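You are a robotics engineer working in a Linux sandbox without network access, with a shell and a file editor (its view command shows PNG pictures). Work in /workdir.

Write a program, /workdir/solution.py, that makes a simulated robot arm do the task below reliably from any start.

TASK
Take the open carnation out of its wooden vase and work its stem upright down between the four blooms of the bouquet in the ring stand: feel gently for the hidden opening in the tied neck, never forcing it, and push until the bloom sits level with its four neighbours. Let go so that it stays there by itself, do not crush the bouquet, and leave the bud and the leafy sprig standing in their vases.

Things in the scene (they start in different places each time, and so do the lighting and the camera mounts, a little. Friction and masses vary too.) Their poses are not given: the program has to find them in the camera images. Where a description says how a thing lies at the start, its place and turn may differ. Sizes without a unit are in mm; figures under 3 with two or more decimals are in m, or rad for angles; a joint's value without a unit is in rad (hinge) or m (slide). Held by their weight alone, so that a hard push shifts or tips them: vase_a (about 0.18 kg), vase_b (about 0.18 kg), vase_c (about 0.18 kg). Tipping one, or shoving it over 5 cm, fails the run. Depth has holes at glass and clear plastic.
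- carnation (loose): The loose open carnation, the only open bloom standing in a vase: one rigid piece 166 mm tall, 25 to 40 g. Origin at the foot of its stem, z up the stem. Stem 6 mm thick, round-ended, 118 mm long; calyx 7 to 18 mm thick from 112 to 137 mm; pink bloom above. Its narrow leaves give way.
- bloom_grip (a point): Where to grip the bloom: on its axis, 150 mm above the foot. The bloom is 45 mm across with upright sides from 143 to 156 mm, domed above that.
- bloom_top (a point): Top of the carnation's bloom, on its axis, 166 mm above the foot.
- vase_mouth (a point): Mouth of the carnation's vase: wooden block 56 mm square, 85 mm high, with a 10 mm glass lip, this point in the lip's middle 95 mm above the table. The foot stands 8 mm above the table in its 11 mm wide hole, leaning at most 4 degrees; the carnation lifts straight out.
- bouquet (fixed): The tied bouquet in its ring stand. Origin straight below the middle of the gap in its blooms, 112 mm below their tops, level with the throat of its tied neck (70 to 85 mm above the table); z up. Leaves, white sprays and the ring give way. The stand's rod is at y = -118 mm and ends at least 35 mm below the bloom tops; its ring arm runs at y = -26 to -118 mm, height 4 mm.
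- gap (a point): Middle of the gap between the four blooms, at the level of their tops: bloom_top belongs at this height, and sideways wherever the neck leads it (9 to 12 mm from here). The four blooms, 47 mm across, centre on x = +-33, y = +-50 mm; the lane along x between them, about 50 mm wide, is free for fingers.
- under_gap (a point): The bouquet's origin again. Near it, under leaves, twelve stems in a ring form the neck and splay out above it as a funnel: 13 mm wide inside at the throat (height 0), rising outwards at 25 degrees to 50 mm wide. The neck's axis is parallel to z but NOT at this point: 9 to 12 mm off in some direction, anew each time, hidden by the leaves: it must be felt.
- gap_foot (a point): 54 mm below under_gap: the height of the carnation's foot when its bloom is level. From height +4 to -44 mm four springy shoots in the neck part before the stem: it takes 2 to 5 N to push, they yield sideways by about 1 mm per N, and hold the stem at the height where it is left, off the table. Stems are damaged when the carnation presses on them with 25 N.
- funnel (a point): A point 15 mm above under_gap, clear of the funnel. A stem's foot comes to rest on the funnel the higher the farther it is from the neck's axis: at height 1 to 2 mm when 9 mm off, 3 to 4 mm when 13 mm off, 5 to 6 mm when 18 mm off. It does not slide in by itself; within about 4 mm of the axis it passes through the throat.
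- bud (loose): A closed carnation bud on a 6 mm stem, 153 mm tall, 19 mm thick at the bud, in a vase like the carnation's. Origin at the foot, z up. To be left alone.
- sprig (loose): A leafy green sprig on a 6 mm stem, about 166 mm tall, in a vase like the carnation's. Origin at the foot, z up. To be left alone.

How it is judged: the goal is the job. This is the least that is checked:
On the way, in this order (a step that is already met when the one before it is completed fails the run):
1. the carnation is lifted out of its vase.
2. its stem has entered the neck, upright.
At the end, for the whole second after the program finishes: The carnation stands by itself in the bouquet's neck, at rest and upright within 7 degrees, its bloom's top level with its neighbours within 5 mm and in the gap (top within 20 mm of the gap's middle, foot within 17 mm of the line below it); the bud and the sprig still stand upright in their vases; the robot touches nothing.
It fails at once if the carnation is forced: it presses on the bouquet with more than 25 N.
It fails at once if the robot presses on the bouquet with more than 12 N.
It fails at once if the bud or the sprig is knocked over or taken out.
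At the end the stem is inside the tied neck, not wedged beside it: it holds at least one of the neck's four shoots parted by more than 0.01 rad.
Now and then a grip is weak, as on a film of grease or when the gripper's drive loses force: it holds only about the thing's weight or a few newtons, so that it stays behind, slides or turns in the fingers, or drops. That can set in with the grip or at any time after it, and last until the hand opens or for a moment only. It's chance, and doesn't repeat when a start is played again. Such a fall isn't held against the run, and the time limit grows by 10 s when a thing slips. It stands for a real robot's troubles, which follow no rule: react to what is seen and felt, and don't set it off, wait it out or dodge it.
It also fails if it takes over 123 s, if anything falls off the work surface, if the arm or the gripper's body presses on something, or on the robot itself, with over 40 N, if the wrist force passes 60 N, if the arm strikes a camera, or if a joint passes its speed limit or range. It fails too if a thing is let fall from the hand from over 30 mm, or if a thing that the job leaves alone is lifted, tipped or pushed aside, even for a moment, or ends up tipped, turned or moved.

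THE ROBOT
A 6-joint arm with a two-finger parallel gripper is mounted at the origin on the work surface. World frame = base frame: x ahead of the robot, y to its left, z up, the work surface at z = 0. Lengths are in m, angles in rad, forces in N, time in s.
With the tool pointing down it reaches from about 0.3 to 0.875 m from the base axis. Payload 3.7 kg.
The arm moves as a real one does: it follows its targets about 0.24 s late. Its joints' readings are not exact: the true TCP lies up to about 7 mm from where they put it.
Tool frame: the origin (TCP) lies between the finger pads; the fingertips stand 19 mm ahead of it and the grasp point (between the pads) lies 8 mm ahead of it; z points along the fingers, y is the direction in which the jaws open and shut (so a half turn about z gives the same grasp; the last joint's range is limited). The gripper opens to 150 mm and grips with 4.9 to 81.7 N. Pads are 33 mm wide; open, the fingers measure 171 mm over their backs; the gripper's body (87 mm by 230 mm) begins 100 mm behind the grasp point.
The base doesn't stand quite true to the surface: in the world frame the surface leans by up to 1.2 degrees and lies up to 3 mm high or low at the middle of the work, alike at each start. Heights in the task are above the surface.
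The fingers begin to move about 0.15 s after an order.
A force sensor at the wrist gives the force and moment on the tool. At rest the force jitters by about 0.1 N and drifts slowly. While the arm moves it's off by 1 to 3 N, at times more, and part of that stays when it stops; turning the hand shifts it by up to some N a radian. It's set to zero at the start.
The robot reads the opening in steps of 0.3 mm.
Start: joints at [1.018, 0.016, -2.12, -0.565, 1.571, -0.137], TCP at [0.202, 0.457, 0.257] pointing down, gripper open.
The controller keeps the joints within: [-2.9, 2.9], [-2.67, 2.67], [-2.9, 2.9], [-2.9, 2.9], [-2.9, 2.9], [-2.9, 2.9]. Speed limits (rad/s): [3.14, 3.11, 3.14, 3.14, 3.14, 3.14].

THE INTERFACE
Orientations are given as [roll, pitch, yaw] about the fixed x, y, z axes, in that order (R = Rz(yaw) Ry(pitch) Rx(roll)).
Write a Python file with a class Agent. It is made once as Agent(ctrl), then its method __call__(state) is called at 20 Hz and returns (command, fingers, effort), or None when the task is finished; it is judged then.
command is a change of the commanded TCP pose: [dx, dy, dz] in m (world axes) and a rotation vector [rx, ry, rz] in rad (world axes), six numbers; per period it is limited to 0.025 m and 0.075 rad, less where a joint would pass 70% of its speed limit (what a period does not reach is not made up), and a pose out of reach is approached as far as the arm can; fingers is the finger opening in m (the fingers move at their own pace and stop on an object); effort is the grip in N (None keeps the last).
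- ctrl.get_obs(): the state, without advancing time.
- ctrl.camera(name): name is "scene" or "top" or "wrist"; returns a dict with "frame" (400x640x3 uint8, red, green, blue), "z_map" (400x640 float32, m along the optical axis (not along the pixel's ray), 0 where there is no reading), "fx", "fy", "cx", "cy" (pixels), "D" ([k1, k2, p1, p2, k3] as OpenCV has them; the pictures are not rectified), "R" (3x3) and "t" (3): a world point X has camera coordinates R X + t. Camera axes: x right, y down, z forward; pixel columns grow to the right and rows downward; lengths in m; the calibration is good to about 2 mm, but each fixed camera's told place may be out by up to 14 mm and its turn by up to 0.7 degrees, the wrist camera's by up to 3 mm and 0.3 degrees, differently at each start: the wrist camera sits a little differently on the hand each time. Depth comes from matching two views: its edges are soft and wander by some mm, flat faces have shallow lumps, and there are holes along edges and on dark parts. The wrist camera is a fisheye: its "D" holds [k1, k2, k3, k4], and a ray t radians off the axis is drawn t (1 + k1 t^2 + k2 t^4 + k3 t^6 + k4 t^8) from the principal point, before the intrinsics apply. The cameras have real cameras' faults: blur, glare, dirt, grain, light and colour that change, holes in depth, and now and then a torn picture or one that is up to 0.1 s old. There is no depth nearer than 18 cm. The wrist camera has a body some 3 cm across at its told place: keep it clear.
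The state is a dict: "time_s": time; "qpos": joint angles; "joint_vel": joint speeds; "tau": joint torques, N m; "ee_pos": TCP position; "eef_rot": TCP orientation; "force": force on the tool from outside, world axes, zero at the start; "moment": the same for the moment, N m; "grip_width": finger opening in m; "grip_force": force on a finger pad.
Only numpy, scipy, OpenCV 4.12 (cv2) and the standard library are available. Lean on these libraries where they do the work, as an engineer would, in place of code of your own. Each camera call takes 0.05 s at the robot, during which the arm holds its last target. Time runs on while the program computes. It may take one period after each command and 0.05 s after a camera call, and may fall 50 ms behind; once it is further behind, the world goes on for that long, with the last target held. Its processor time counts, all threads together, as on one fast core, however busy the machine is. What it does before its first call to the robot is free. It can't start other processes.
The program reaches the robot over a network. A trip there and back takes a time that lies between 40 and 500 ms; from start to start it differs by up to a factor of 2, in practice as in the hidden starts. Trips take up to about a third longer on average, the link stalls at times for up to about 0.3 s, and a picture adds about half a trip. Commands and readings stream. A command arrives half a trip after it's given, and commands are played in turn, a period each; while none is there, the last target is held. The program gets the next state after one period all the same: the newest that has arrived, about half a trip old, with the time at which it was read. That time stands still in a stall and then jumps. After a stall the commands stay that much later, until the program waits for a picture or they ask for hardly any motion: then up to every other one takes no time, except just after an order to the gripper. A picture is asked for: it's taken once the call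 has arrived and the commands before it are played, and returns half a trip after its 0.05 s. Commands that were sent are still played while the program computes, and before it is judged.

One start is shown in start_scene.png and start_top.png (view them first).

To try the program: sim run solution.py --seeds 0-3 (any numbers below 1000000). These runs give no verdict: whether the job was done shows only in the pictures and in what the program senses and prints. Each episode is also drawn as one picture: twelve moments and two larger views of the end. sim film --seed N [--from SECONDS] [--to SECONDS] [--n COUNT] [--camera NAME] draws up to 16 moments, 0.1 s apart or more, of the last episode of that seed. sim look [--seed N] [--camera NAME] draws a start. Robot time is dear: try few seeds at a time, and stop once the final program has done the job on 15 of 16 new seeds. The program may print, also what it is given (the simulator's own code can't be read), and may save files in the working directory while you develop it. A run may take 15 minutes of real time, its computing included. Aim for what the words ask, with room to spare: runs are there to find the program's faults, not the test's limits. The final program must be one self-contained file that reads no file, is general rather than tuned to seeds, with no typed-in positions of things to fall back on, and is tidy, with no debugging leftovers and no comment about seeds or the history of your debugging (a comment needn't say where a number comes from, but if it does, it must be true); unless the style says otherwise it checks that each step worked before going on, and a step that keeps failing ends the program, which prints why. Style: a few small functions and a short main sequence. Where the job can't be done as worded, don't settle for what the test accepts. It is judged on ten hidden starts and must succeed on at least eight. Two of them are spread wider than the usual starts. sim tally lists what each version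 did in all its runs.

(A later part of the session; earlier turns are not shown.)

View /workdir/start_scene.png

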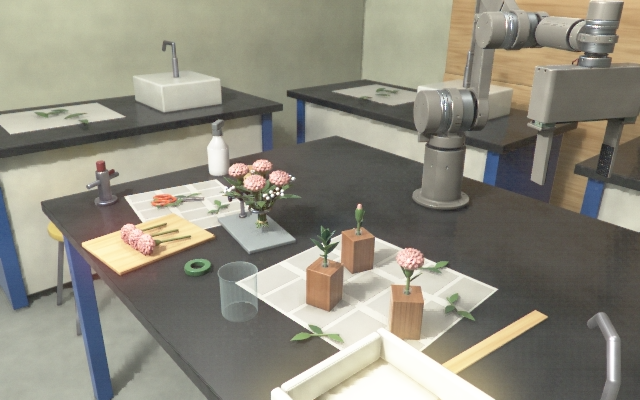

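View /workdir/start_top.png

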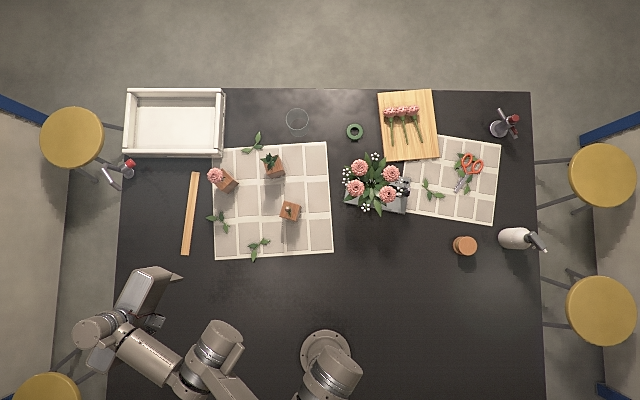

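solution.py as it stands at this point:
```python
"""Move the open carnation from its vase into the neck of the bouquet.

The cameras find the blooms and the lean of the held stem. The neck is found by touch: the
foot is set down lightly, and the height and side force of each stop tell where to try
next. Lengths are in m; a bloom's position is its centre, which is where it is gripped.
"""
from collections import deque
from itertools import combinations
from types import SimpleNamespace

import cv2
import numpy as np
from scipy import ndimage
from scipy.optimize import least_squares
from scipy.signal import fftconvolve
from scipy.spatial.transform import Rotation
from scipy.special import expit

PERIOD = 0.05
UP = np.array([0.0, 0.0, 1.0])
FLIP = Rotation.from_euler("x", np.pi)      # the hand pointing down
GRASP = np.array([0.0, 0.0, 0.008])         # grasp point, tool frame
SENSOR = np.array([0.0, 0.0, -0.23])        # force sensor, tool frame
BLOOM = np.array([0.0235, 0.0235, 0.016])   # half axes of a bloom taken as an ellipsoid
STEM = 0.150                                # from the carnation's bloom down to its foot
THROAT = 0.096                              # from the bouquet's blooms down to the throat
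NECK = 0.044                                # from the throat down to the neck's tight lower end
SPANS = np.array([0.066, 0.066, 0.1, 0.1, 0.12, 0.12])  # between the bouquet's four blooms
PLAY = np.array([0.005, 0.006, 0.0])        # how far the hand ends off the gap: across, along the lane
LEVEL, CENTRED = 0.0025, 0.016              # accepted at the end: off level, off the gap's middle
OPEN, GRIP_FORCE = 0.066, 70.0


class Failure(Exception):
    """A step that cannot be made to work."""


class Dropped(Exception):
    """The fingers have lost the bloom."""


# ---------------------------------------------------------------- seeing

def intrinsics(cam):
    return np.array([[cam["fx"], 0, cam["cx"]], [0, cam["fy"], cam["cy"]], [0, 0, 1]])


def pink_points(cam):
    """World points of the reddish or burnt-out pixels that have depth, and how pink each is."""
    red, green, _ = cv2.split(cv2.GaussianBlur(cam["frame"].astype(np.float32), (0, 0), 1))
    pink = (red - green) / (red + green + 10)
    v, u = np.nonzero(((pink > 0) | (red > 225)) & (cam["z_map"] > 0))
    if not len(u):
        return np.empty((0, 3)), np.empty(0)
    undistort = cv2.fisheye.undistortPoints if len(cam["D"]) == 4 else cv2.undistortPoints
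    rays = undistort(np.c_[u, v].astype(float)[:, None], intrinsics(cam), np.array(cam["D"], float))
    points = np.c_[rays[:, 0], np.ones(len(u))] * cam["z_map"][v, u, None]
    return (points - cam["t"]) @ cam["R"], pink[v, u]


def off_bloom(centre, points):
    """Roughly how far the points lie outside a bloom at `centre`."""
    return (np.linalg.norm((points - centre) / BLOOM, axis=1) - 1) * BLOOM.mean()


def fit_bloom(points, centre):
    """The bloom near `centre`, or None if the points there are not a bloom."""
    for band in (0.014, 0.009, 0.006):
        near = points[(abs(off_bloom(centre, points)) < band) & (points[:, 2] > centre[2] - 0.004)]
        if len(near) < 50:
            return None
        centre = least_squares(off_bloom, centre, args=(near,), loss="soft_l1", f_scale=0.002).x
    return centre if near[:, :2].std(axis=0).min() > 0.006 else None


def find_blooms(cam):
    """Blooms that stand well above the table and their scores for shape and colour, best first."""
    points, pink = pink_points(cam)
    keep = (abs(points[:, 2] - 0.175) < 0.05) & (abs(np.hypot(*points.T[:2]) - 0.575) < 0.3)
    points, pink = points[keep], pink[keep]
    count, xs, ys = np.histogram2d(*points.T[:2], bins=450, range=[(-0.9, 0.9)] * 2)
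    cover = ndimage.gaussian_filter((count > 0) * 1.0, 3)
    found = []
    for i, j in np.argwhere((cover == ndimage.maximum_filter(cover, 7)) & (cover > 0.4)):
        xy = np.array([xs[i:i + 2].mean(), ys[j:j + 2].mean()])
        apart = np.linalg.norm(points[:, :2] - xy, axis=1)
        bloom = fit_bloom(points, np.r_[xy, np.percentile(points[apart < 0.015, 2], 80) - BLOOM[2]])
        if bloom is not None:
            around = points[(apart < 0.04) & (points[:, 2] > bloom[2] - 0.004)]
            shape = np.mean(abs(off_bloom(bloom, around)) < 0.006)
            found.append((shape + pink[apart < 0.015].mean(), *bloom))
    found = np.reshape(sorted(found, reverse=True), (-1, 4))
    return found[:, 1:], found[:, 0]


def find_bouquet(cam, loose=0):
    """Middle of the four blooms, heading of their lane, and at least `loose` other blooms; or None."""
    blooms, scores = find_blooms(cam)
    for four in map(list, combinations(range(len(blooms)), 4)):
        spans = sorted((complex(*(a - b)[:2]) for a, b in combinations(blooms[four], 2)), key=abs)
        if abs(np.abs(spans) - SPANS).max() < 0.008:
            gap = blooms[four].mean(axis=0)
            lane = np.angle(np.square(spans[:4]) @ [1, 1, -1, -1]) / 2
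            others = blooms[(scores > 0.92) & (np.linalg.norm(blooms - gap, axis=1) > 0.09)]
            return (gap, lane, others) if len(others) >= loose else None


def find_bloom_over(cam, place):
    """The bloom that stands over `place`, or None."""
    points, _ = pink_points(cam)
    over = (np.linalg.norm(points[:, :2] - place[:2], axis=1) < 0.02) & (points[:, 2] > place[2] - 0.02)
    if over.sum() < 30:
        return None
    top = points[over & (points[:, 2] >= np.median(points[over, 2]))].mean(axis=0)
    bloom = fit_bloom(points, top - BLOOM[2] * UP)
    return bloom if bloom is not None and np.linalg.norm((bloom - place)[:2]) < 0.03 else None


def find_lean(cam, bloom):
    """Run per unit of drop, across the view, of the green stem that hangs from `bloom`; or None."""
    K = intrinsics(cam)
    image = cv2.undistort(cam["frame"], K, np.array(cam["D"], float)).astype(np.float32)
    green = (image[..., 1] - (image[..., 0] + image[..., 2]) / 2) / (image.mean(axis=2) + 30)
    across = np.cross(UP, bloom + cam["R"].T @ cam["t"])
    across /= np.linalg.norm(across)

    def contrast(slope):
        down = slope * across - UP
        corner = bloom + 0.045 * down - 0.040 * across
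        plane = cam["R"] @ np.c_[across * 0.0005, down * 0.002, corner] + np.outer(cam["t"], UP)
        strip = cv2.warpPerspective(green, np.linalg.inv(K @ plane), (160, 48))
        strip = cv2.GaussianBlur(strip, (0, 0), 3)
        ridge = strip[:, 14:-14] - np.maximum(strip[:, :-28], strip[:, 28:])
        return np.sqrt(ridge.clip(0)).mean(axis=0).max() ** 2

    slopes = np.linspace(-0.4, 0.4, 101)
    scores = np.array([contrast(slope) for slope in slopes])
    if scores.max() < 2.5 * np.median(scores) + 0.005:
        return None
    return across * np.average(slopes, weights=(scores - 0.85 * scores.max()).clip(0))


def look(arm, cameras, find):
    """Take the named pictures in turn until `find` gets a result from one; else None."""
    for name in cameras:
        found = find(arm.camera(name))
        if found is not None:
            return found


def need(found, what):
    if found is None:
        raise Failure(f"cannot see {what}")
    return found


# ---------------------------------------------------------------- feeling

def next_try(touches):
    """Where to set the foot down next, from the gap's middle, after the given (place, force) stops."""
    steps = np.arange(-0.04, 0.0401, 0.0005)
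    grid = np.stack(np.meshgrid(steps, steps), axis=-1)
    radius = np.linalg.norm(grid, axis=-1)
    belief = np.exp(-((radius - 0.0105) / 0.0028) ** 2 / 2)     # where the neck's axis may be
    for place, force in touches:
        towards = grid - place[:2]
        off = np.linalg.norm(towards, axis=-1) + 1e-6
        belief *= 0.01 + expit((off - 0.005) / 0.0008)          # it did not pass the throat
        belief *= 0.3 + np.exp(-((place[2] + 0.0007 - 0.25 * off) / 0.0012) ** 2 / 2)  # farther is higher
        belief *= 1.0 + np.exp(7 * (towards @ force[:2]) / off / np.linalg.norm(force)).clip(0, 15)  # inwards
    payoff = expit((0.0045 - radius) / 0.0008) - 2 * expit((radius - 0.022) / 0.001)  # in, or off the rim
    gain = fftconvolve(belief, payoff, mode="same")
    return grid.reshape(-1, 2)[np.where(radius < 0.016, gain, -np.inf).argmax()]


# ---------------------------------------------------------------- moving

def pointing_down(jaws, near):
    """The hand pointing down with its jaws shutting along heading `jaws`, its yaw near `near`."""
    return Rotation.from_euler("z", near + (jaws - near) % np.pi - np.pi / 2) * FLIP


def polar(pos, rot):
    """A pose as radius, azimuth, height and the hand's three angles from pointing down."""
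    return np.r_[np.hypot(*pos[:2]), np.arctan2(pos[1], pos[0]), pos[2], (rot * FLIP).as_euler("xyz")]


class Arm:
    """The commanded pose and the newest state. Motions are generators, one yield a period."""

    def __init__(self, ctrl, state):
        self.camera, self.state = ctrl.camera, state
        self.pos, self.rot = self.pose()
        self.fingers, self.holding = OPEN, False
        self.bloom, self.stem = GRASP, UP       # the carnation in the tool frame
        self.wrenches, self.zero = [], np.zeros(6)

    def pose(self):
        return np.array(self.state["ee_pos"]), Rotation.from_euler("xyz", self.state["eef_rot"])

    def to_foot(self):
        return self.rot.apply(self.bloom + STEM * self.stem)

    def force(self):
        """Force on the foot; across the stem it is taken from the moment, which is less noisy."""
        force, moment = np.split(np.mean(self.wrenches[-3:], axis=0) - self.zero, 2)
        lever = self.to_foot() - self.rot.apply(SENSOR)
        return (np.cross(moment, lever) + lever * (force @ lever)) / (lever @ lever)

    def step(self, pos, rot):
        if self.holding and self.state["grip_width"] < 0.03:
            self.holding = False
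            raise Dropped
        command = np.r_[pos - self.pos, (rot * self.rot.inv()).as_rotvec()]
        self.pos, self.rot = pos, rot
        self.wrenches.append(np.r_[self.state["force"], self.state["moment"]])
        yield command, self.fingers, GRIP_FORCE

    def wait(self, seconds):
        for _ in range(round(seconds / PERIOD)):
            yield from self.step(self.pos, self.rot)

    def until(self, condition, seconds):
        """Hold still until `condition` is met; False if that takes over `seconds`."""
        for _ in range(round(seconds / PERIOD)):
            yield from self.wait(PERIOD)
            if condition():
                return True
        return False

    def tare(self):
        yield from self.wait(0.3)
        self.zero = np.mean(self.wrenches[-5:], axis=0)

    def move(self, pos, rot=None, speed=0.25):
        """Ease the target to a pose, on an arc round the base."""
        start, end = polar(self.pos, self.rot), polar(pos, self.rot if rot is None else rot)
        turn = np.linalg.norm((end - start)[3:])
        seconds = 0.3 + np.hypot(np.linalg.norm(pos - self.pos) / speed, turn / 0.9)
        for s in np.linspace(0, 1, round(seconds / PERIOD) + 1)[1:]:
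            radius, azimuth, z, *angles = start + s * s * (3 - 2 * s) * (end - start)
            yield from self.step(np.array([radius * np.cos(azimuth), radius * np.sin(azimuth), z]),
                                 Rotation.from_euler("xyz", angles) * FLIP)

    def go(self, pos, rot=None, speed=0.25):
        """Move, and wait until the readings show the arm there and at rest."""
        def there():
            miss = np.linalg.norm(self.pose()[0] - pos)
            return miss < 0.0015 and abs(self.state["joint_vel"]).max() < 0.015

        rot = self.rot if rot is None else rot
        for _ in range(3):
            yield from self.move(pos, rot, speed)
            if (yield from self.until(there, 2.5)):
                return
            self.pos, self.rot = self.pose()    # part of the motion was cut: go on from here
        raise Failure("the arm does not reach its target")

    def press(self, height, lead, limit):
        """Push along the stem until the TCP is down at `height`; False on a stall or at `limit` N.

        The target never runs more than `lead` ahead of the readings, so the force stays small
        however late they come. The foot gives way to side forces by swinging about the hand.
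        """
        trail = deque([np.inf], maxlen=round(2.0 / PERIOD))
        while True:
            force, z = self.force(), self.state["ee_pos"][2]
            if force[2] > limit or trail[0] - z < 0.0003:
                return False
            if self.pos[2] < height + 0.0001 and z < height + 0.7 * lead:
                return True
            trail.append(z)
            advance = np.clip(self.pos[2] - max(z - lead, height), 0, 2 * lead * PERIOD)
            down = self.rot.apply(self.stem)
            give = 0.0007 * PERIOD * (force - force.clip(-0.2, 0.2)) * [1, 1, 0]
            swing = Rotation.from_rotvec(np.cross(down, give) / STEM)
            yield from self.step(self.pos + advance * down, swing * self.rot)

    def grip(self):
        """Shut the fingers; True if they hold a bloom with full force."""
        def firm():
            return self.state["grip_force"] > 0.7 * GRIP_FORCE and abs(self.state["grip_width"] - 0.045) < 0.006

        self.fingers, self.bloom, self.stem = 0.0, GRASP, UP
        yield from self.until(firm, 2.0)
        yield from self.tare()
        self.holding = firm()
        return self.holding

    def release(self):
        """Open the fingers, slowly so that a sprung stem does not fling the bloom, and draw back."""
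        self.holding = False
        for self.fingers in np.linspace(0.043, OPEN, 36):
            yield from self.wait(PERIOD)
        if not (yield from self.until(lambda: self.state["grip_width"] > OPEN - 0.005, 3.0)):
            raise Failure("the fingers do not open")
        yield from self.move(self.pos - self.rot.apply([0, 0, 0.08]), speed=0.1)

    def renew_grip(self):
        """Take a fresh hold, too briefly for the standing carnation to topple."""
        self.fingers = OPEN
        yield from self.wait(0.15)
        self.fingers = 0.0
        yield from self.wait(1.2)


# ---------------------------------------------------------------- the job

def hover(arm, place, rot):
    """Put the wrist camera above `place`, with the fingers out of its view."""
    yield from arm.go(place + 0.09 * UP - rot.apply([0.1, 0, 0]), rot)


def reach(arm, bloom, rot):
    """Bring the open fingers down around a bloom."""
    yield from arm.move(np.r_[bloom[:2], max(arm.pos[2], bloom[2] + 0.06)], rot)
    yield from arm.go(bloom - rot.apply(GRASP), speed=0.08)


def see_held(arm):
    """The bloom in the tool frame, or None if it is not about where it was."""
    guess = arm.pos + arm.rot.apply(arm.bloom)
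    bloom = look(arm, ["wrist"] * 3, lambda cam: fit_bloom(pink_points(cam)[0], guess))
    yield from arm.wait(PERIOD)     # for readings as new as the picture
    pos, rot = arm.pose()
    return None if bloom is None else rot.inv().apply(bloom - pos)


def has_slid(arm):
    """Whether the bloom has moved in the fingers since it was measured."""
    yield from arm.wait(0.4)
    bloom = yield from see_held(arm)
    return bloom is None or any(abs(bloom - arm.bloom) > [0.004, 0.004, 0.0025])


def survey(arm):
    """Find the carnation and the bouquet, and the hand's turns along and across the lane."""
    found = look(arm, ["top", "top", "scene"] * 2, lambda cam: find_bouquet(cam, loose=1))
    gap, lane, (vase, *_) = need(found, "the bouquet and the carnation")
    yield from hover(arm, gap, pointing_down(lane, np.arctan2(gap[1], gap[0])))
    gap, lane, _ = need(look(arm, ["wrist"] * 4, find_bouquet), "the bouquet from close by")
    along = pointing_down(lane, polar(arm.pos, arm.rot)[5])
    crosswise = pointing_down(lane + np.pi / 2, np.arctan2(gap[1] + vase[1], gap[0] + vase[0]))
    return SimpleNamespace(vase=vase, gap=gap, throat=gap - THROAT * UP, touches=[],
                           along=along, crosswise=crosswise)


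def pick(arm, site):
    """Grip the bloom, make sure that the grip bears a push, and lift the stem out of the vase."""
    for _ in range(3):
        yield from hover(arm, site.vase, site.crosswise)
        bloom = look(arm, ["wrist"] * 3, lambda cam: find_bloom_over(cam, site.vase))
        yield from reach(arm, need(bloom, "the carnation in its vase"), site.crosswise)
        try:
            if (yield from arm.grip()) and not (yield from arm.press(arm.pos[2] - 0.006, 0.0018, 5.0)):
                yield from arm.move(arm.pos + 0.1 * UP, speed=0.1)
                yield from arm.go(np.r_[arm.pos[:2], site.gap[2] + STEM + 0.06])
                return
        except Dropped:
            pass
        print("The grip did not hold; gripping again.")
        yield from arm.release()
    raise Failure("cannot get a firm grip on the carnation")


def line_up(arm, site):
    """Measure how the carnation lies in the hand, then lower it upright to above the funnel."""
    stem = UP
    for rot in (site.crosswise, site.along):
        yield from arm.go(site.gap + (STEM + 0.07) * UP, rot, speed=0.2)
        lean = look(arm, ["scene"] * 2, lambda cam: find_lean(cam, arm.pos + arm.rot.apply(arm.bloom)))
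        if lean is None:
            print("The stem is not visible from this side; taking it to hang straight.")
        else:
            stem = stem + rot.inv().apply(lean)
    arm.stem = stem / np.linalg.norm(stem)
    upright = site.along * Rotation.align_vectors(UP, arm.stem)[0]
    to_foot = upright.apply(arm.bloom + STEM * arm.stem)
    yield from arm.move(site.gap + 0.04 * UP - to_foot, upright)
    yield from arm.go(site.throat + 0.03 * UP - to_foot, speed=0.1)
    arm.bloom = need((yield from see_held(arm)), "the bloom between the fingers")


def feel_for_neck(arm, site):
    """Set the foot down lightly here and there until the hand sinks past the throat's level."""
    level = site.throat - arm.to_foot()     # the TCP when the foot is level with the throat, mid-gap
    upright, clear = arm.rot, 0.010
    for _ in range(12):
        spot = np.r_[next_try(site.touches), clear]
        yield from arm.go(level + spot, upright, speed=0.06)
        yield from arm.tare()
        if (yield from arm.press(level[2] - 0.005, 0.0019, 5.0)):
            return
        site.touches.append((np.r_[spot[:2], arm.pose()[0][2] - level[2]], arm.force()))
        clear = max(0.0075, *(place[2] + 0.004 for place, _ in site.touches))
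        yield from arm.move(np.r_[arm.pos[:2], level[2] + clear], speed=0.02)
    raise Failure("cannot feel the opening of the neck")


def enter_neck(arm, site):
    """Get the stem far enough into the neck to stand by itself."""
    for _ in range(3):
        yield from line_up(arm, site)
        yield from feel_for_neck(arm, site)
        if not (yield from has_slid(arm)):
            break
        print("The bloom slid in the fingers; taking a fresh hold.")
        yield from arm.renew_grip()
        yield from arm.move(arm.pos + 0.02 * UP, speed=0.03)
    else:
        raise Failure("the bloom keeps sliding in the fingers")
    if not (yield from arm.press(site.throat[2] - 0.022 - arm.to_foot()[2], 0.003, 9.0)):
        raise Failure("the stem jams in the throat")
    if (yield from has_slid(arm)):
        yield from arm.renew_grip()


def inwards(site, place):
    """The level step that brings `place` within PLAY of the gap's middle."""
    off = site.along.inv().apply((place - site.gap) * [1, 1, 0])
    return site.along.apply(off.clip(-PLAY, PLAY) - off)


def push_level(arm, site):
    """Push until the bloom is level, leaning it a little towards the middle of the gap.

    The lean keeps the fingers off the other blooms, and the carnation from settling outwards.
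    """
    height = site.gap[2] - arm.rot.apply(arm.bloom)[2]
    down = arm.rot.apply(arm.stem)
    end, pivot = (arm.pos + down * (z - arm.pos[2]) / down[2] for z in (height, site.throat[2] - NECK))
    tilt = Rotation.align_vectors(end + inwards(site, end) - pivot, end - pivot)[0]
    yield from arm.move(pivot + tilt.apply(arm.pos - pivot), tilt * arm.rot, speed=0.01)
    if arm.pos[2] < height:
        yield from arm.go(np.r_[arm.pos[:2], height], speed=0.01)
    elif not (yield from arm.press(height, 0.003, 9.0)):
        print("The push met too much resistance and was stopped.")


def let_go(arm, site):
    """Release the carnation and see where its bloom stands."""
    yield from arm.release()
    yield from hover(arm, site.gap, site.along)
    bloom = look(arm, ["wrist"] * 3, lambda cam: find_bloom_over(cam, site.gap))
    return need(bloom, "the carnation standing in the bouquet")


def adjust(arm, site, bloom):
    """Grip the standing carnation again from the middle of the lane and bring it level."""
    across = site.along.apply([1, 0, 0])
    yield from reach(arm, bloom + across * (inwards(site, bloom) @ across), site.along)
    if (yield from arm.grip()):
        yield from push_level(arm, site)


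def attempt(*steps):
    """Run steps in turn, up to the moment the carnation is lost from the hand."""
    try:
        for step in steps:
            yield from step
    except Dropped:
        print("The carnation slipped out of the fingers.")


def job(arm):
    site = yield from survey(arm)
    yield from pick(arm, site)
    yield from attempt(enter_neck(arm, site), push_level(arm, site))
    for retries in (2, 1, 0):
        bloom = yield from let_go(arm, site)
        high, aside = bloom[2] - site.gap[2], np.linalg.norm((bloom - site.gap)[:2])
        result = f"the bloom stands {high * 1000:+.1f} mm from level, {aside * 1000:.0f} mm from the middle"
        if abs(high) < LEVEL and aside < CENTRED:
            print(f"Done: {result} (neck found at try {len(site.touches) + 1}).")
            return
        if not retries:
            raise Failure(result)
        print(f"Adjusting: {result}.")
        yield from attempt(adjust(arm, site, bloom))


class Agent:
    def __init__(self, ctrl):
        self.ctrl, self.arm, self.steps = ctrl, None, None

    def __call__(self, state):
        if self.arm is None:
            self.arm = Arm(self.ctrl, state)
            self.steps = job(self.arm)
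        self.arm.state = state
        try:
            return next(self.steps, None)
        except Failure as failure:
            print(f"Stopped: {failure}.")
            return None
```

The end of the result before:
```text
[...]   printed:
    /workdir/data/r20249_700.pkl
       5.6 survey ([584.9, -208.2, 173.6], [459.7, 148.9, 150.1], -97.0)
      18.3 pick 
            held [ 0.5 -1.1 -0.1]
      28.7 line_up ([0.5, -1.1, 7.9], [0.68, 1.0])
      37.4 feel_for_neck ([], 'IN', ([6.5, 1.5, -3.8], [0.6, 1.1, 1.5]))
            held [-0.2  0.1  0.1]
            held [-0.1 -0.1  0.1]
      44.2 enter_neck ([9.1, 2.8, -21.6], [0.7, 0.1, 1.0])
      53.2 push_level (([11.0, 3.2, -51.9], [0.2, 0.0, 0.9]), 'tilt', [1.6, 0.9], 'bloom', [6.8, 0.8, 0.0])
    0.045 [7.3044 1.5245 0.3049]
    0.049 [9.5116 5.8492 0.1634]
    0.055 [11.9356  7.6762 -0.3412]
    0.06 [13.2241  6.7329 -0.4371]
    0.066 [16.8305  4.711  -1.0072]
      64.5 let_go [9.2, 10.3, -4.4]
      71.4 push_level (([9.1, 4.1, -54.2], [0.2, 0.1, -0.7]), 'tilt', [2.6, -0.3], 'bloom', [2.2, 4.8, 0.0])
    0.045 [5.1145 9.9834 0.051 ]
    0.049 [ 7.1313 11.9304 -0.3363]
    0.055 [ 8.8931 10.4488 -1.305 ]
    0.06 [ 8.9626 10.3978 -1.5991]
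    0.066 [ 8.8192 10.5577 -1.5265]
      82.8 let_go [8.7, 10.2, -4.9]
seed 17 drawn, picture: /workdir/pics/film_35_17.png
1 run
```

```bash
cd /workdir; python3 - <<'E'
s=open('/workdir/solution.py').read()
def rep(a,b):
    global s
    assert s.count(a)==1,a
    s=s.replace(a,b)
rep('''        for self.fingers in np.linspace(0.043, OPEN, 36):
''','''        for opening in np.linspace(0.043, OPEN, 36):
            self.fingers = opening
''')
rep("    height = site.gap[2] - arm.rot.apply(arm.bloom)[2]\n","    height = site.gap[2] + SETTLING - arm.rot.apply(arm.bloom)[2]\n")
rep("LEVEL, CENTRED","SETTLING = 0.0005                           # how far the carnation sinks when it is let go\nLEVEL, CENTRED")
rep('''        def firm():
            return self.state["grip_force"] > 0.7 * GRIP_FORCE and abs(self.state["grip_width"] - 0.045) < 0.006
''','''        def firm():
            force, width = self.state["grip_force"], self.state["grip_width"]
            return force > 0.7 * GRIP_FORCE and abs(width - 0.045) < 0.006
''')
rep('''        belief *= 0.01 + expit((off - 0.005) / 0.0008)          # it did not pass the throat
        belief *= 0.3 + np.exp(-((place[2] + 0.0007 - 0.25 * off) / 0.0012) ** 2 / 2)  # farther is higher
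        belief *= 1.0 + np.exp(7 * (towards @ force[:2]) / off / np.linalg.norm(force)).clip(0, 15)  # inwards
    payoff = expit((0.0045 - radius) / 0.0008) - 2 * expit((radius - 0.022) / 0.001)  # in, or off the rim
''','''        misfit = place[2] - (0.25 * off - 0.0007)
        push = towards @ force[:2] / off / np.linalg.norm(force)
        belief *= 0.01 + expit((off - 0.005) / 0.0008)          # the foot did not pass the throat,
        belief *= 0.3 + np.exp(-(misfit / 0.0012) ** 2 / 2)     # it stops higher when farther off,
        belief *= 1.0 + np.exp(7 * push).clip(0, 15)            # and is mostly pushed towards the axis
    # A try pays if it is close to the axis, and costs if it could miss the funnel altogether.
    payoff = expit((0.0045 - radius) / 0.0008) - 2 * expit((radius - 0.022) / 0.001)
''')
open('/workdir/solution.py','w').write(s)
E
awk 'length>110' solution.py; wc -l solution.py; md5sum solution.py; sim run solution.py --seeds 100-103
```

```text
501 solution.py
63b492fdc9261bc74952b3435a59d07f  solution.py
seed 100: ran (64.3 s, 0.05 s of it while the program computed)
  peaks (forces smoothed over 0.04 s; joint_speed as a share of its limit): {'wrist_N': 12.8, 'joint_speed': 0.38}
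  printed:
    Done: the bloom stands +1.0 mm from level, 8 mm from the middle (neck found at try 2).
seed 101: ran (72.23 s)
  peaks (forces smoothed over 0.04 s; joint_speed as a share of its limit): {'wrist_N': 7.35, 'joint_speed': 0.36}
  printed:
    Done: the bloom stands +0.0 mm from level, 8 mm from the middle (neck found at try 2).
seed 102: ran (67.02 s)
  peaks (forces smoothed over 0.04 s; joint_speed as a share of its limit): {'wrist_N': 7.85, 'joint_speed': 0.36}
  printed:
    Done: the bloom stands +0.2 mm from level, 8 mm from the middle (neck found at try 1).
seed 103: ran (75.61 s)
  peaks (forces smoothed over 0.04 s; joint_speed as a share of its limit): {'wrist_N': 8.0, 'joint_speed': 0.36}
  printed:
    Done: the bloom stands -0.2 mm from level, 15 mm from the middle (neck found at try 2).
seed 100 drawn, picture: /workdir/pics/film_39_100.png
seed 101 drawn, picture: /workdir/pics/film_39_101.png
seed 102 drawn, picture: /workdir/pics/film_39_102.png
seed 103 drawn, picture: /workdir/pics/film_39_103.png
4 run
```

View /workdir/pics/film_39_103.png

```bash
cd /workdir; sim run solution.py --seeds 104-107
```

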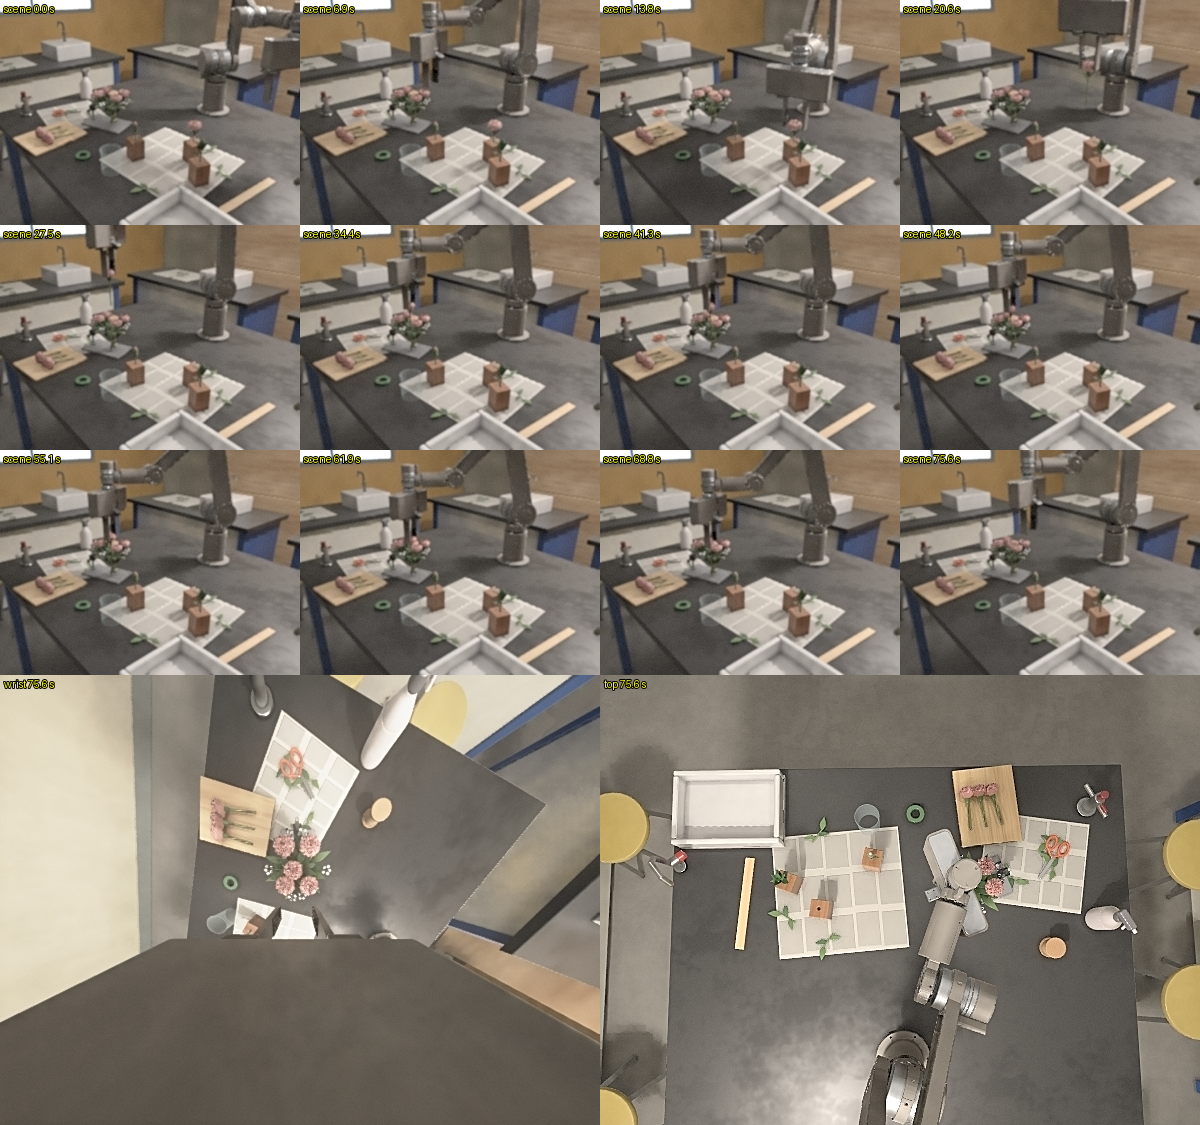

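```text
seed 104: ran (72.53 s, 0.07 s of it while the program computed)
  peaks (forces smoothed over 0.04 s; joint_speed as a share of its limit): {'wrist_N': 7.84, 'joint_speed': 0.4}
  printed:
    Done: the bloom stands +1.2 mm from level, 6 mm from the middle (neck found at try 2).
seed 105: ran (67.4 s)
  peaks (forces smoothed over 0.04 s; joint_speed as a share of its limit): {'wrist_N': 8.34, 'joint_speed': 0.36}
  printed:
    Done: the bloom stands +0.0 mm from level, 5 mm from the middle (neck found at try 1).
seed 106: ran (72.42 s, 0.13 s of it while the program computed)
  peaks (forces smoothed over 0.04 s; joint_speed as a share of its limit): {'wrist_N': 8.94, 'joint_speed': 0.36}
  printed:
    Done: the bloom stands -0.4 mm from level, 6 mm from the middle (neck found at try 2).
seed 107: ran (66.69 s, 0.05 s of it while the program computed)
  peaks (forces smoothed over 0.04 s; joint_speed as a share of its limit): {'wrist_N': 10.4, 'joint_speed': 0.35}
  printed:
    Done: the bloom stands +0.3 mm from level, 5 mm from the middle (neck found at try 2).
seed 104 drawn, picture: /workdir/pics/film_43_104.png
seed 105 drawn, picture: /workdir/pics/film_43_105.png
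seed 106 drawn, picture: /workdir/pics/film_43_106.png
seed 107 drawn, picture: /workdir/pics/film_43_107.png
4 run
```

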